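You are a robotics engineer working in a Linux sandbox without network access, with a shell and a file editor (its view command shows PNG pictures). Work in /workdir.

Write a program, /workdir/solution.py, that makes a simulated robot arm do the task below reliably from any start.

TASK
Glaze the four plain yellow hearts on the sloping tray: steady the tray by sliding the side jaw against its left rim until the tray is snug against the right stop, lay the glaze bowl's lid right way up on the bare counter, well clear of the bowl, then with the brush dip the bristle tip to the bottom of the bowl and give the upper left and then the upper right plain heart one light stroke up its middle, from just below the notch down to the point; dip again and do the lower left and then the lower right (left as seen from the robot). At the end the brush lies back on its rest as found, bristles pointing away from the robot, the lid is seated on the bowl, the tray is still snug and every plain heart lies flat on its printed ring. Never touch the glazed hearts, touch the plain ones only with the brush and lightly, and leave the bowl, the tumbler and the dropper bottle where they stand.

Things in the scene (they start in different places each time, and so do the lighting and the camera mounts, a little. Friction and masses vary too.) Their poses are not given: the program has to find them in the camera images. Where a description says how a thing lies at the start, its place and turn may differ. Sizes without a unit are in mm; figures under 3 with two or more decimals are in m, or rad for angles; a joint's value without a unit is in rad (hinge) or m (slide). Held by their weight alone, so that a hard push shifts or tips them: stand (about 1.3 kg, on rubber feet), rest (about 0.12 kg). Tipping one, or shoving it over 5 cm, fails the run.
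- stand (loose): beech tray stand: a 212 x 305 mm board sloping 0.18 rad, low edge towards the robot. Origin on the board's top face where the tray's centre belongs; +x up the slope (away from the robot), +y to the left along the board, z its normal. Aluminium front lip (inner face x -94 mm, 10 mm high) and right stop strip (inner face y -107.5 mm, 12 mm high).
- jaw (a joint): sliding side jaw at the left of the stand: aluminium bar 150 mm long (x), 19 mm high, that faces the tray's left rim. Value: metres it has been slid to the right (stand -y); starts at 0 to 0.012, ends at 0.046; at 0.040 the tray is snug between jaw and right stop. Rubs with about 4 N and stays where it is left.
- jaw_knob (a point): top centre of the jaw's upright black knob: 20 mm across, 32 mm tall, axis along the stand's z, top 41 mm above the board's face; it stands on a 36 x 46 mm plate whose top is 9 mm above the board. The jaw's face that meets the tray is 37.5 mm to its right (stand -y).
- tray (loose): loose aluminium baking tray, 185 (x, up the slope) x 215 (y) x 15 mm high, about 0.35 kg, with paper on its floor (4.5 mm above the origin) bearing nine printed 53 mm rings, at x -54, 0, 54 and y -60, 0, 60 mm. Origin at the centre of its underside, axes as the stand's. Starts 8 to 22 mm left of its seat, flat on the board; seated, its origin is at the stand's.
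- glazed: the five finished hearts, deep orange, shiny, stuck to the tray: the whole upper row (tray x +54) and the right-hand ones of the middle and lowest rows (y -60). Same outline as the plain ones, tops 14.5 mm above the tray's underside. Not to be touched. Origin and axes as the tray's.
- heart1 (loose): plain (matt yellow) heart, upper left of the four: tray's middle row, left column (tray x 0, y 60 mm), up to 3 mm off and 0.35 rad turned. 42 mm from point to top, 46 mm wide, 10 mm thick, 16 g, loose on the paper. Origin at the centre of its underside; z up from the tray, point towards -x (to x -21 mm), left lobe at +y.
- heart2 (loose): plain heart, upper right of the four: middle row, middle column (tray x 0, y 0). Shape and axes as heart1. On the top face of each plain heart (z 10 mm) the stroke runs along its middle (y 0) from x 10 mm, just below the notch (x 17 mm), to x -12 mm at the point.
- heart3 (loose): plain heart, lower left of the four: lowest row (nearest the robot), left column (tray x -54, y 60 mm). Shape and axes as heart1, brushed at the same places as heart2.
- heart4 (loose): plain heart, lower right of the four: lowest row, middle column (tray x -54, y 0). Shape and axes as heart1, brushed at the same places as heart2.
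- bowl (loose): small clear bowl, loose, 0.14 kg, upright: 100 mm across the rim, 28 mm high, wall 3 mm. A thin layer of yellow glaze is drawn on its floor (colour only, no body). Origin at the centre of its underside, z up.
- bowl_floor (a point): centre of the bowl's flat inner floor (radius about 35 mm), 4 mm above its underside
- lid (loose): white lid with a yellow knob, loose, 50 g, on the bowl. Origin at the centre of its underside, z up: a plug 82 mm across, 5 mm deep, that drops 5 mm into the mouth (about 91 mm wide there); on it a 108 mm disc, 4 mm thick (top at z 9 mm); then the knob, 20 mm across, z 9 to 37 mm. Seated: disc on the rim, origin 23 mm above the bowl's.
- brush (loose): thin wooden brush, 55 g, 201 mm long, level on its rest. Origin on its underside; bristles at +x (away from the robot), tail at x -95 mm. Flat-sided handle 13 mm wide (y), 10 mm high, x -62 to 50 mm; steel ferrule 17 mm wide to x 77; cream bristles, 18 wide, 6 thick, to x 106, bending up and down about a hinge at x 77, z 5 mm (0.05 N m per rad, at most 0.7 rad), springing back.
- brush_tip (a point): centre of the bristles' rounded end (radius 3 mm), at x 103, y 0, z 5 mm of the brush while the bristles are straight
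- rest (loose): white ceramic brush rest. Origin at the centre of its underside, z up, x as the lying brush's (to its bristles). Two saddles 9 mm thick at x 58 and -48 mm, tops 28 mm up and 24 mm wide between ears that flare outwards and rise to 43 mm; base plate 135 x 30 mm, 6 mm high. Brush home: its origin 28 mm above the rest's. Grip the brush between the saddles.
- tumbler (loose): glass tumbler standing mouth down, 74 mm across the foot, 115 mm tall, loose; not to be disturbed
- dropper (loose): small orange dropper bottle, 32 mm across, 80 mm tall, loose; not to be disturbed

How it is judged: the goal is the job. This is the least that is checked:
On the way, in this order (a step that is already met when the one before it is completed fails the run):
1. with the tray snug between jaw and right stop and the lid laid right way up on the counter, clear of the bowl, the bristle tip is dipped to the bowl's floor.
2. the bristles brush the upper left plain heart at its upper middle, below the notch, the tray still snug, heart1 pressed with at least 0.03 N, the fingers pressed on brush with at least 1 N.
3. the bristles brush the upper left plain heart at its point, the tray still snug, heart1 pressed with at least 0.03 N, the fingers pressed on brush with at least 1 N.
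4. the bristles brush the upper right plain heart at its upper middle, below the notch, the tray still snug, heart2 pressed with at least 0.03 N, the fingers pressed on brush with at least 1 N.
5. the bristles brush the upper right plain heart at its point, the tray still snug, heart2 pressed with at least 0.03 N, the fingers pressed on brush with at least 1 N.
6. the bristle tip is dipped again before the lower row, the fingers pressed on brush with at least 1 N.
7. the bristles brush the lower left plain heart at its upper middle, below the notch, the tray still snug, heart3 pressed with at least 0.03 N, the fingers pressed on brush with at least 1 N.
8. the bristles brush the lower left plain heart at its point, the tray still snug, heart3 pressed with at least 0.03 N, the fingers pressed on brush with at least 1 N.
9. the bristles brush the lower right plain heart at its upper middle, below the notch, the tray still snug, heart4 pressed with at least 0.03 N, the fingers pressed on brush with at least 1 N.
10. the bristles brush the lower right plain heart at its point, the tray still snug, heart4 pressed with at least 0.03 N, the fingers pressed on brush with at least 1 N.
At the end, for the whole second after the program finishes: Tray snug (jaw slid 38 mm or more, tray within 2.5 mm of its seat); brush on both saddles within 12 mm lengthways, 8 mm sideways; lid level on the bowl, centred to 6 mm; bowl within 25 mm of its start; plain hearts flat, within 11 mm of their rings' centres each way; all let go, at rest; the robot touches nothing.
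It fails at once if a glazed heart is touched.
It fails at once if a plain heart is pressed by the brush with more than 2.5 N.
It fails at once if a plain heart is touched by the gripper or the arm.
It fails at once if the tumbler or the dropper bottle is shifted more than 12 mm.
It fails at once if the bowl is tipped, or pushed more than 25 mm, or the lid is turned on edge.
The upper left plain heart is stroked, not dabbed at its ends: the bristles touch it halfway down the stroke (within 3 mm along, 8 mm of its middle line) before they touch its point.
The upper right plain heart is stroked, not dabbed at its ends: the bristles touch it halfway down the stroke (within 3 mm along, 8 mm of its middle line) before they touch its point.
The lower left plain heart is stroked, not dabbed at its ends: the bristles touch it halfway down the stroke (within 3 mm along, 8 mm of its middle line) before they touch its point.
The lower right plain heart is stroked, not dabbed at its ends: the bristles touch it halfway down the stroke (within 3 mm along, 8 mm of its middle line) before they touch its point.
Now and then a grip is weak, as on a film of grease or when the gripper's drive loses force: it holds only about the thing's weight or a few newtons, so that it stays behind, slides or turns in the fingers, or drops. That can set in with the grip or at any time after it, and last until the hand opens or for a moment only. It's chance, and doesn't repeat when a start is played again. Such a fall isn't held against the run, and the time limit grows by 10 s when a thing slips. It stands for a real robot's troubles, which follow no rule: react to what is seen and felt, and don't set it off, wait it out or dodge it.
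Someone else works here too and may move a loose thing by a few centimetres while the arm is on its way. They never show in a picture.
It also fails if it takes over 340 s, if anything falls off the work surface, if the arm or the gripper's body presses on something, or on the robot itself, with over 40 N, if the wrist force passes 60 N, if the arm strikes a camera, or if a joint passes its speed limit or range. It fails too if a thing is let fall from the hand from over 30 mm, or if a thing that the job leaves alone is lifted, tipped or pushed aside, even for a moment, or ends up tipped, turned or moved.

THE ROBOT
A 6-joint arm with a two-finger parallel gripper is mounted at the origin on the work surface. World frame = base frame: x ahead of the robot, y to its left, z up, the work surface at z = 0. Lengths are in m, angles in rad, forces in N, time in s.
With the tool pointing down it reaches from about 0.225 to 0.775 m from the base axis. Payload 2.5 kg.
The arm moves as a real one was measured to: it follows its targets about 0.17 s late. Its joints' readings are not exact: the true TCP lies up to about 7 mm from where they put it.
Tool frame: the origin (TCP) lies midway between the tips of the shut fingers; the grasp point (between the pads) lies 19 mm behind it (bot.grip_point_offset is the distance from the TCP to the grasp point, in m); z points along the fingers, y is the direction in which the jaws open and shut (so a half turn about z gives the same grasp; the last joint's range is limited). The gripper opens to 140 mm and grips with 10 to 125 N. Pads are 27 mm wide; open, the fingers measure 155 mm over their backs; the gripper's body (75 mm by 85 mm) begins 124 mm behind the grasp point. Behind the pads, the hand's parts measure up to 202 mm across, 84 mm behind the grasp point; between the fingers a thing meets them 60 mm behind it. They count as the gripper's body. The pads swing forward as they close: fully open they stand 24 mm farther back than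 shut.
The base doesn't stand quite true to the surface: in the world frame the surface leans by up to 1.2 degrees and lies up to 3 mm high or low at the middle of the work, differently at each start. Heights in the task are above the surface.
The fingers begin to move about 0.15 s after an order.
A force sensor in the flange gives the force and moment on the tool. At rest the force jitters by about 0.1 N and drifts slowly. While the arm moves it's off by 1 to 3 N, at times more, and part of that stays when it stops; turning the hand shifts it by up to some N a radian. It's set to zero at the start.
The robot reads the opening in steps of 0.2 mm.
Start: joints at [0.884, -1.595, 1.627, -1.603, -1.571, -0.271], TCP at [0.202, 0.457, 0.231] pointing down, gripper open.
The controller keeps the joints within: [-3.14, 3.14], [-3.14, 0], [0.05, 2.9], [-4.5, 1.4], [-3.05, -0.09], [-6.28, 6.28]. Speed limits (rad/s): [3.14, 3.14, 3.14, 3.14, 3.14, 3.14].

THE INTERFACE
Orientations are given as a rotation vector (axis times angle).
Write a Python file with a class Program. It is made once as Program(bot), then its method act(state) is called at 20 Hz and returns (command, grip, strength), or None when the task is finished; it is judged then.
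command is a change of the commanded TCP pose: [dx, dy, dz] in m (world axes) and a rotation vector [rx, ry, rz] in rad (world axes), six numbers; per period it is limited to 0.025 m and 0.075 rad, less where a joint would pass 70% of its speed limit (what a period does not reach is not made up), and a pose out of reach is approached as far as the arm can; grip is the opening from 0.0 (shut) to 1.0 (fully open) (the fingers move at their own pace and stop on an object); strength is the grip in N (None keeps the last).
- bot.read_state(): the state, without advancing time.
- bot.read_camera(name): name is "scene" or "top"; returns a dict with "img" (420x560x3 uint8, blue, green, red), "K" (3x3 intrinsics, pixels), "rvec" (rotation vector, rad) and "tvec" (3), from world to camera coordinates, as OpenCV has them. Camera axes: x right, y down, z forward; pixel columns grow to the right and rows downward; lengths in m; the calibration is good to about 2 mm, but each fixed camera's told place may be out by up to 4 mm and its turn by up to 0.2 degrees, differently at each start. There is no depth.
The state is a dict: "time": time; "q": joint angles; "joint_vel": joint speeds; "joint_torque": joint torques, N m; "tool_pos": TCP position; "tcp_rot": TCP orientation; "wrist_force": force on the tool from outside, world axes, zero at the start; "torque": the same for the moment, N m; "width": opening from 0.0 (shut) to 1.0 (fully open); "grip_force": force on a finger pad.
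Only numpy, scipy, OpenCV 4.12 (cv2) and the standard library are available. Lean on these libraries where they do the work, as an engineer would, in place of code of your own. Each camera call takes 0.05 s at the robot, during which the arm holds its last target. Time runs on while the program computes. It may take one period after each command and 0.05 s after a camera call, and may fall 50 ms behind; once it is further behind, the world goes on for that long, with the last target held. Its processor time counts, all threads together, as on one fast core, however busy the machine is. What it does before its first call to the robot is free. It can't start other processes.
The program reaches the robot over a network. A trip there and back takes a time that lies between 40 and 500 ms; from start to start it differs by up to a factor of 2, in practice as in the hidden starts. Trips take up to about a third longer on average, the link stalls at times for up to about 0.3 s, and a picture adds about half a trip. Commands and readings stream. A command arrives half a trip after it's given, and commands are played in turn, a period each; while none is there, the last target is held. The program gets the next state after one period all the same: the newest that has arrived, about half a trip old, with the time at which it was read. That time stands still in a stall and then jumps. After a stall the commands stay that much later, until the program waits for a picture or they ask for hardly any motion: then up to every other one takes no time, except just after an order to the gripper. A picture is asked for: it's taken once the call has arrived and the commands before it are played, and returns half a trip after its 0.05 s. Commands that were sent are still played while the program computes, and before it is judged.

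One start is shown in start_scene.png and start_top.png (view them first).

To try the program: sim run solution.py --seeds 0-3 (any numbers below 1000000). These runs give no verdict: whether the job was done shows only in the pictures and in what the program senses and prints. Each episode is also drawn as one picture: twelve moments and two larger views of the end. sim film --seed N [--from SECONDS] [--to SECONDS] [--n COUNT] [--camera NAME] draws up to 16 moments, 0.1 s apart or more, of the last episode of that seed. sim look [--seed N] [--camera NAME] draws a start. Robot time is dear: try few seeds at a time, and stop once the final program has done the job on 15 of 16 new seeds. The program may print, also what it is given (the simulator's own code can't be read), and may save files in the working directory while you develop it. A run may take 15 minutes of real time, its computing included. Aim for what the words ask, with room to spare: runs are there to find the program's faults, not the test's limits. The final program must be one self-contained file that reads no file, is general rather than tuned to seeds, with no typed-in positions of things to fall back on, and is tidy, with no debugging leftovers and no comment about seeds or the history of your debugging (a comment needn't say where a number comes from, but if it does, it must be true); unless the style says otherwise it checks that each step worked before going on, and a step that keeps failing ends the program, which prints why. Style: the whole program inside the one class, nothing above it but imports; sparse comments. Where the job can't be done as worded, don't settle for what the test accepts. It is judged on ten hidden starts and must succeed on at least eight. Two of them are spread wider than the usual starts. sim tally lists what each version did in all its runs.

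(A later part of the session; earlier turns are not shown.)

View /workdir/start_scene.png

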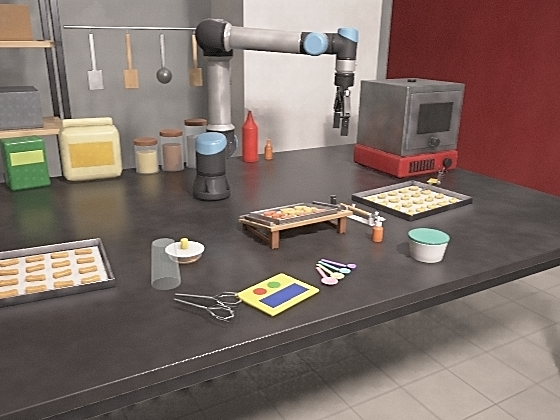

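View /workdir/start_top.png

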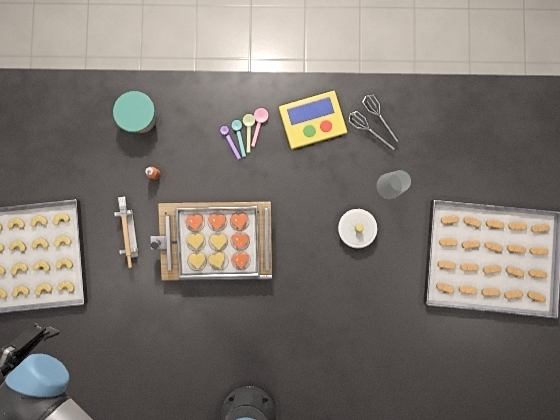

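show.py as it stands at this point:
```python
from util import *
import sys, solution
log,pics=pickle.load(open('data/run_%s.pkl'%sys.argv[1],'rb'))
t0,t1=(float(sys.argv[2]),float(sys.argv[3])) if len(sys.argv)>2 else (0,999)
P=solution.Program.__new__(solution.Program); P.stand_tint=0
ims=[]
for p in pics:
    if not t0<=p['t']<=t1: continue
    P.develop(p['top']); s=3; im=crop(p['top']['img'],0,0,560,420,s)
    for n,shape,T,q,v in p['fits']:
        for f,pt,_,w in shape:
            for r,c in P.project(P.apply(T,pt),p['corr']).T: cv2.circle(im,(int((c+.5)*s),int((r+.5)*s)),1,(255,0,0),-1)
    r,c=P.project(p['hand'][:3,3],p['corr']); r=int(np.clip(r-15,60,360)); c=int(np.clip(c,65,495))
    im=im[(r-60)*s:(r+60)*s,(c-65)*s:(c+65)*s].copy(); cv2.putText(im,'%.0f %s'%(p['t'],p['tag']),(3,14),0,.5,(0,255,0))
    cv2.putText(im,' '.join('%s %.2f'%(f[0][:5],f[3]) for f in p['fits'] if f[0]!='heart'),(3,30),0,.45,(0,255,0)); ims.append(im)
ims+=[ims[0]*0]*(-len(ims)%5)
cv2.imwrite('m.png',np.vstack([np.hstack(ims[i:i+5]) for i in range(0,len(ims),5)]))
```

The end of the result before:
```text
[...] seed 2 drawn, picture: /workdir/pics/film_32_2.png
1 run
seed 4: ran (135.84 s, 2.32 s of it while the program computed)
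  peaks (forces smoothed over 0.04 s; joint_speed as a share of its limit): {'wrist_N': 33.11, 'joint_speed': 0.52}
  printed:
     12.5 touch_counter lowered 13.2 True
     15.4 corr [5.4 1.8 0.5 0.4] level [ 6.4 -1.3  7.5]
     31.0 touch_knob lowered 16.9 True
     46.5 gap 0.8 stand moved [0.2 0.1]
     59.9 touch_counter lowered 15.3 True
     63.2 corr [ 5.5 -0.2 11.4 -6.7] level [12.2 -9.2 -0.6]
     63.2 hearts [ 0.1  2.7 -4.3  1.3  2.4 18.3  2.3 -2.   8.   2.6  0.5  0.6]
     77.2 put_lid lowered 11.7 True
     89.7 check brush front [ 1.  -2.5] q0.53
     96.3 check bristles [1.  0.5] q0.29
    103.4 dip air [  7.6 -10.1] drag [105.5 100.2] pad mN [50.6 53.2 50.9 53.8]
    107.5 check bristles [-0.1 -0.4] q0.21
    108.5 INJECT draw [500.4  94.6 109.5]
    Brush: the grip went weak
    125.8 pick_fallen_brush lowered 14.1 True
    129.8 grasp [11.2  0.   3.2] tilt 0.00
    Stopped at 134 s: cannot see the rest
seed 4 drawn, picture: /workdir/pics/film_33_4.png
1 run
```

```bash
cd /workdir; python3 show.py 4 105 140; cp m.png m2.png; python3 show.py 2 225 270; sim film --seed 4 --from 108.5 --to 112 --n 8 --camera top
```

View /workdir/m2.png

View /workdir/m.png

View /workdir/pics/film_33_4.png

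```text
picture: /workdir/pics/part_0_4.png
```

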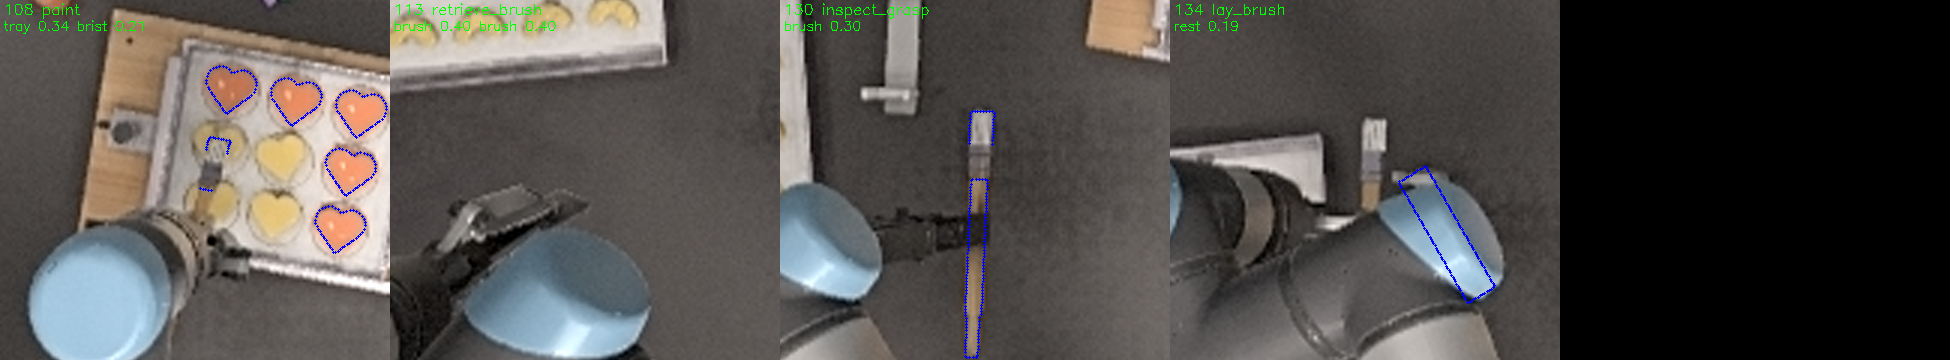

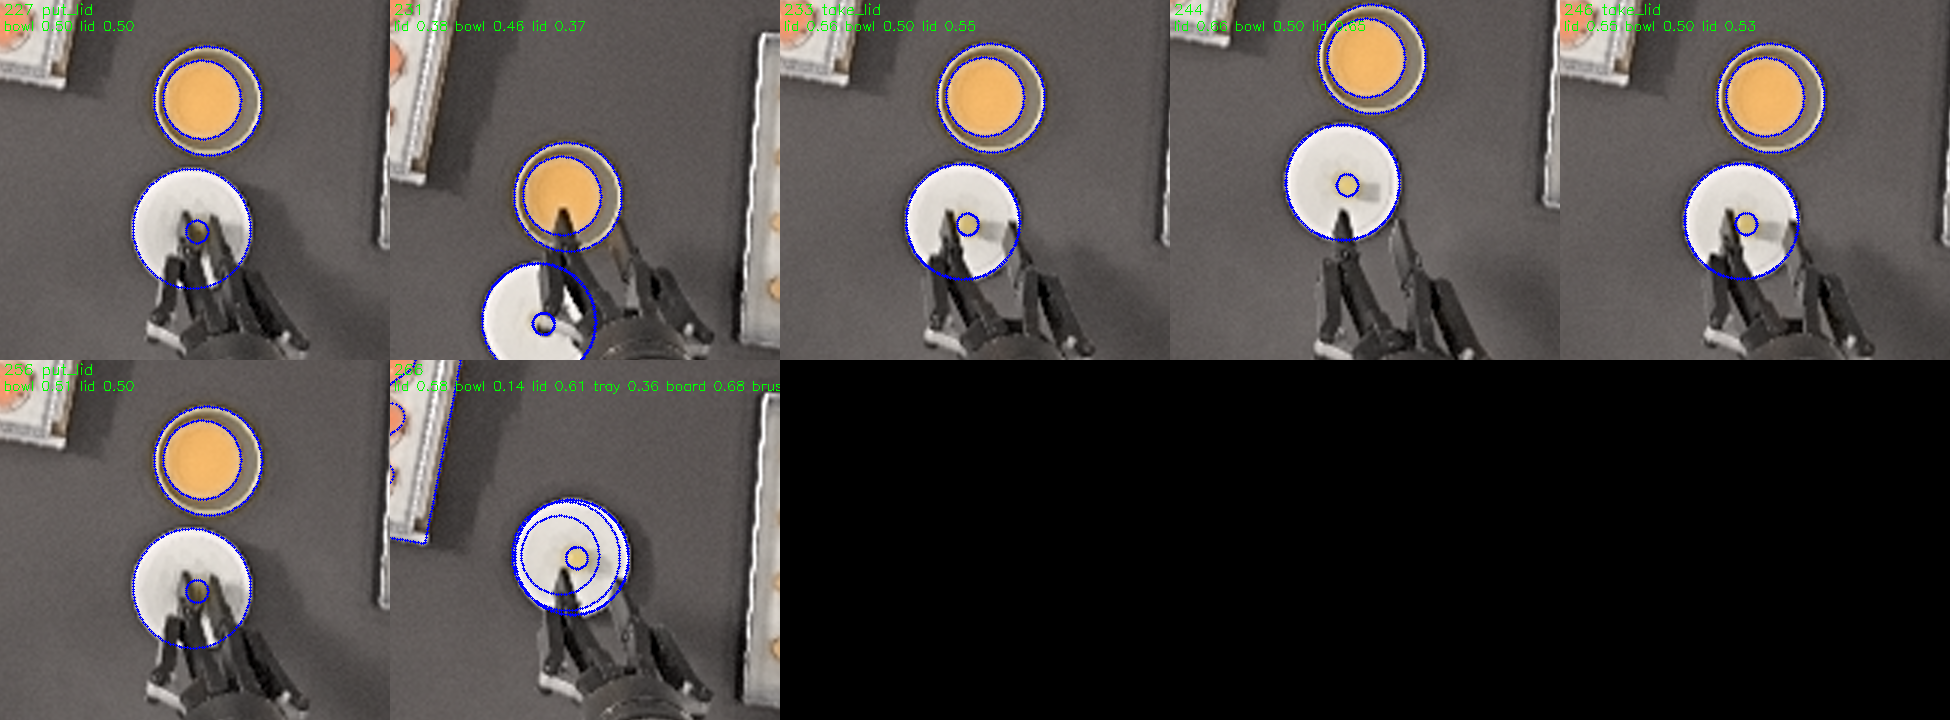

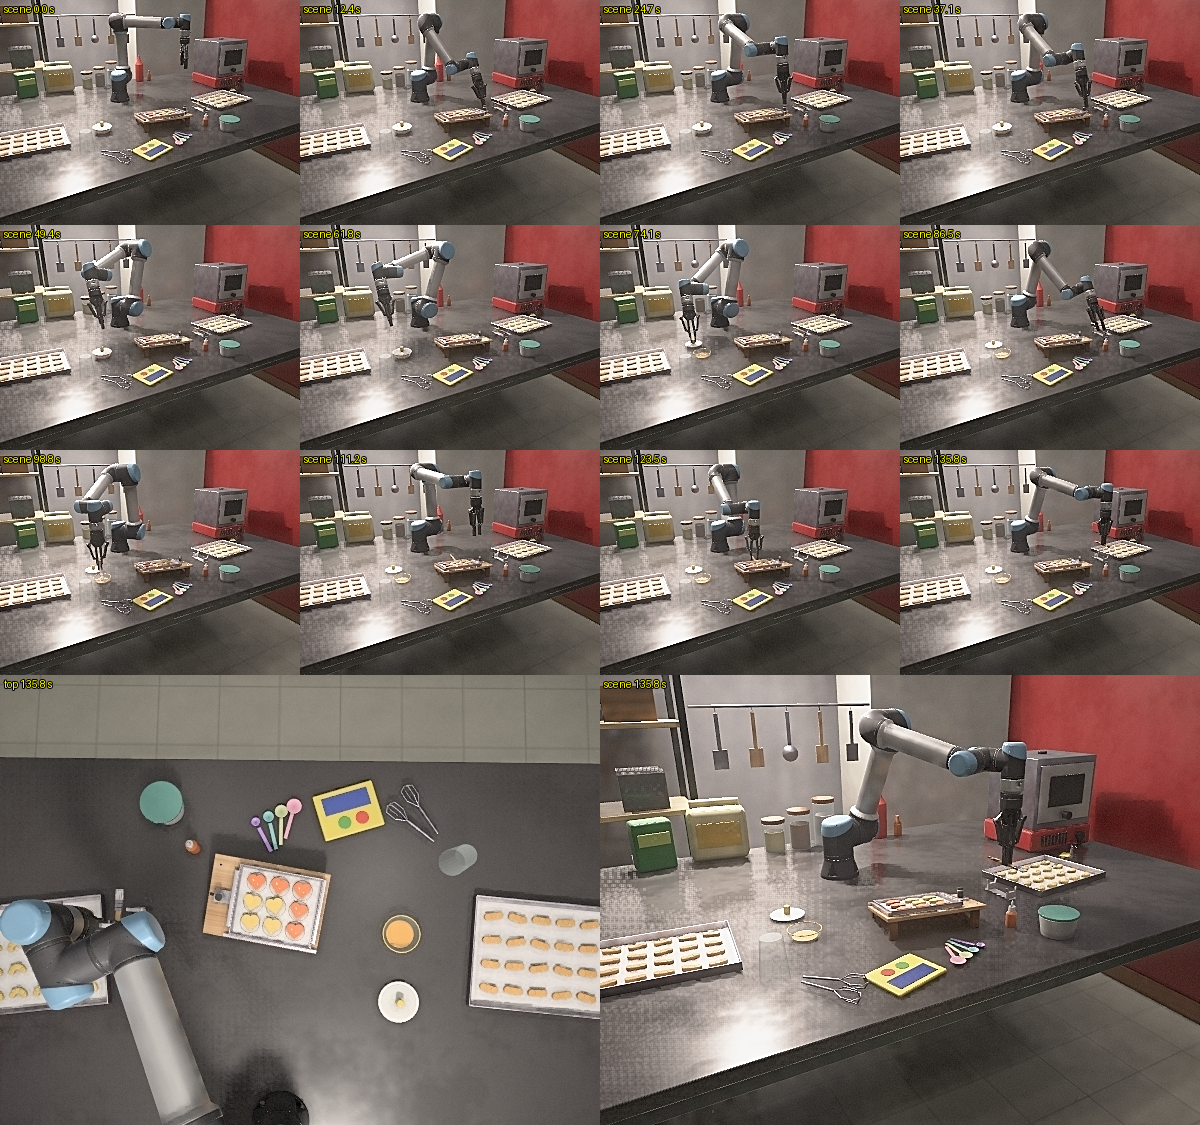

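View /workdir/pics/part_0_4.png

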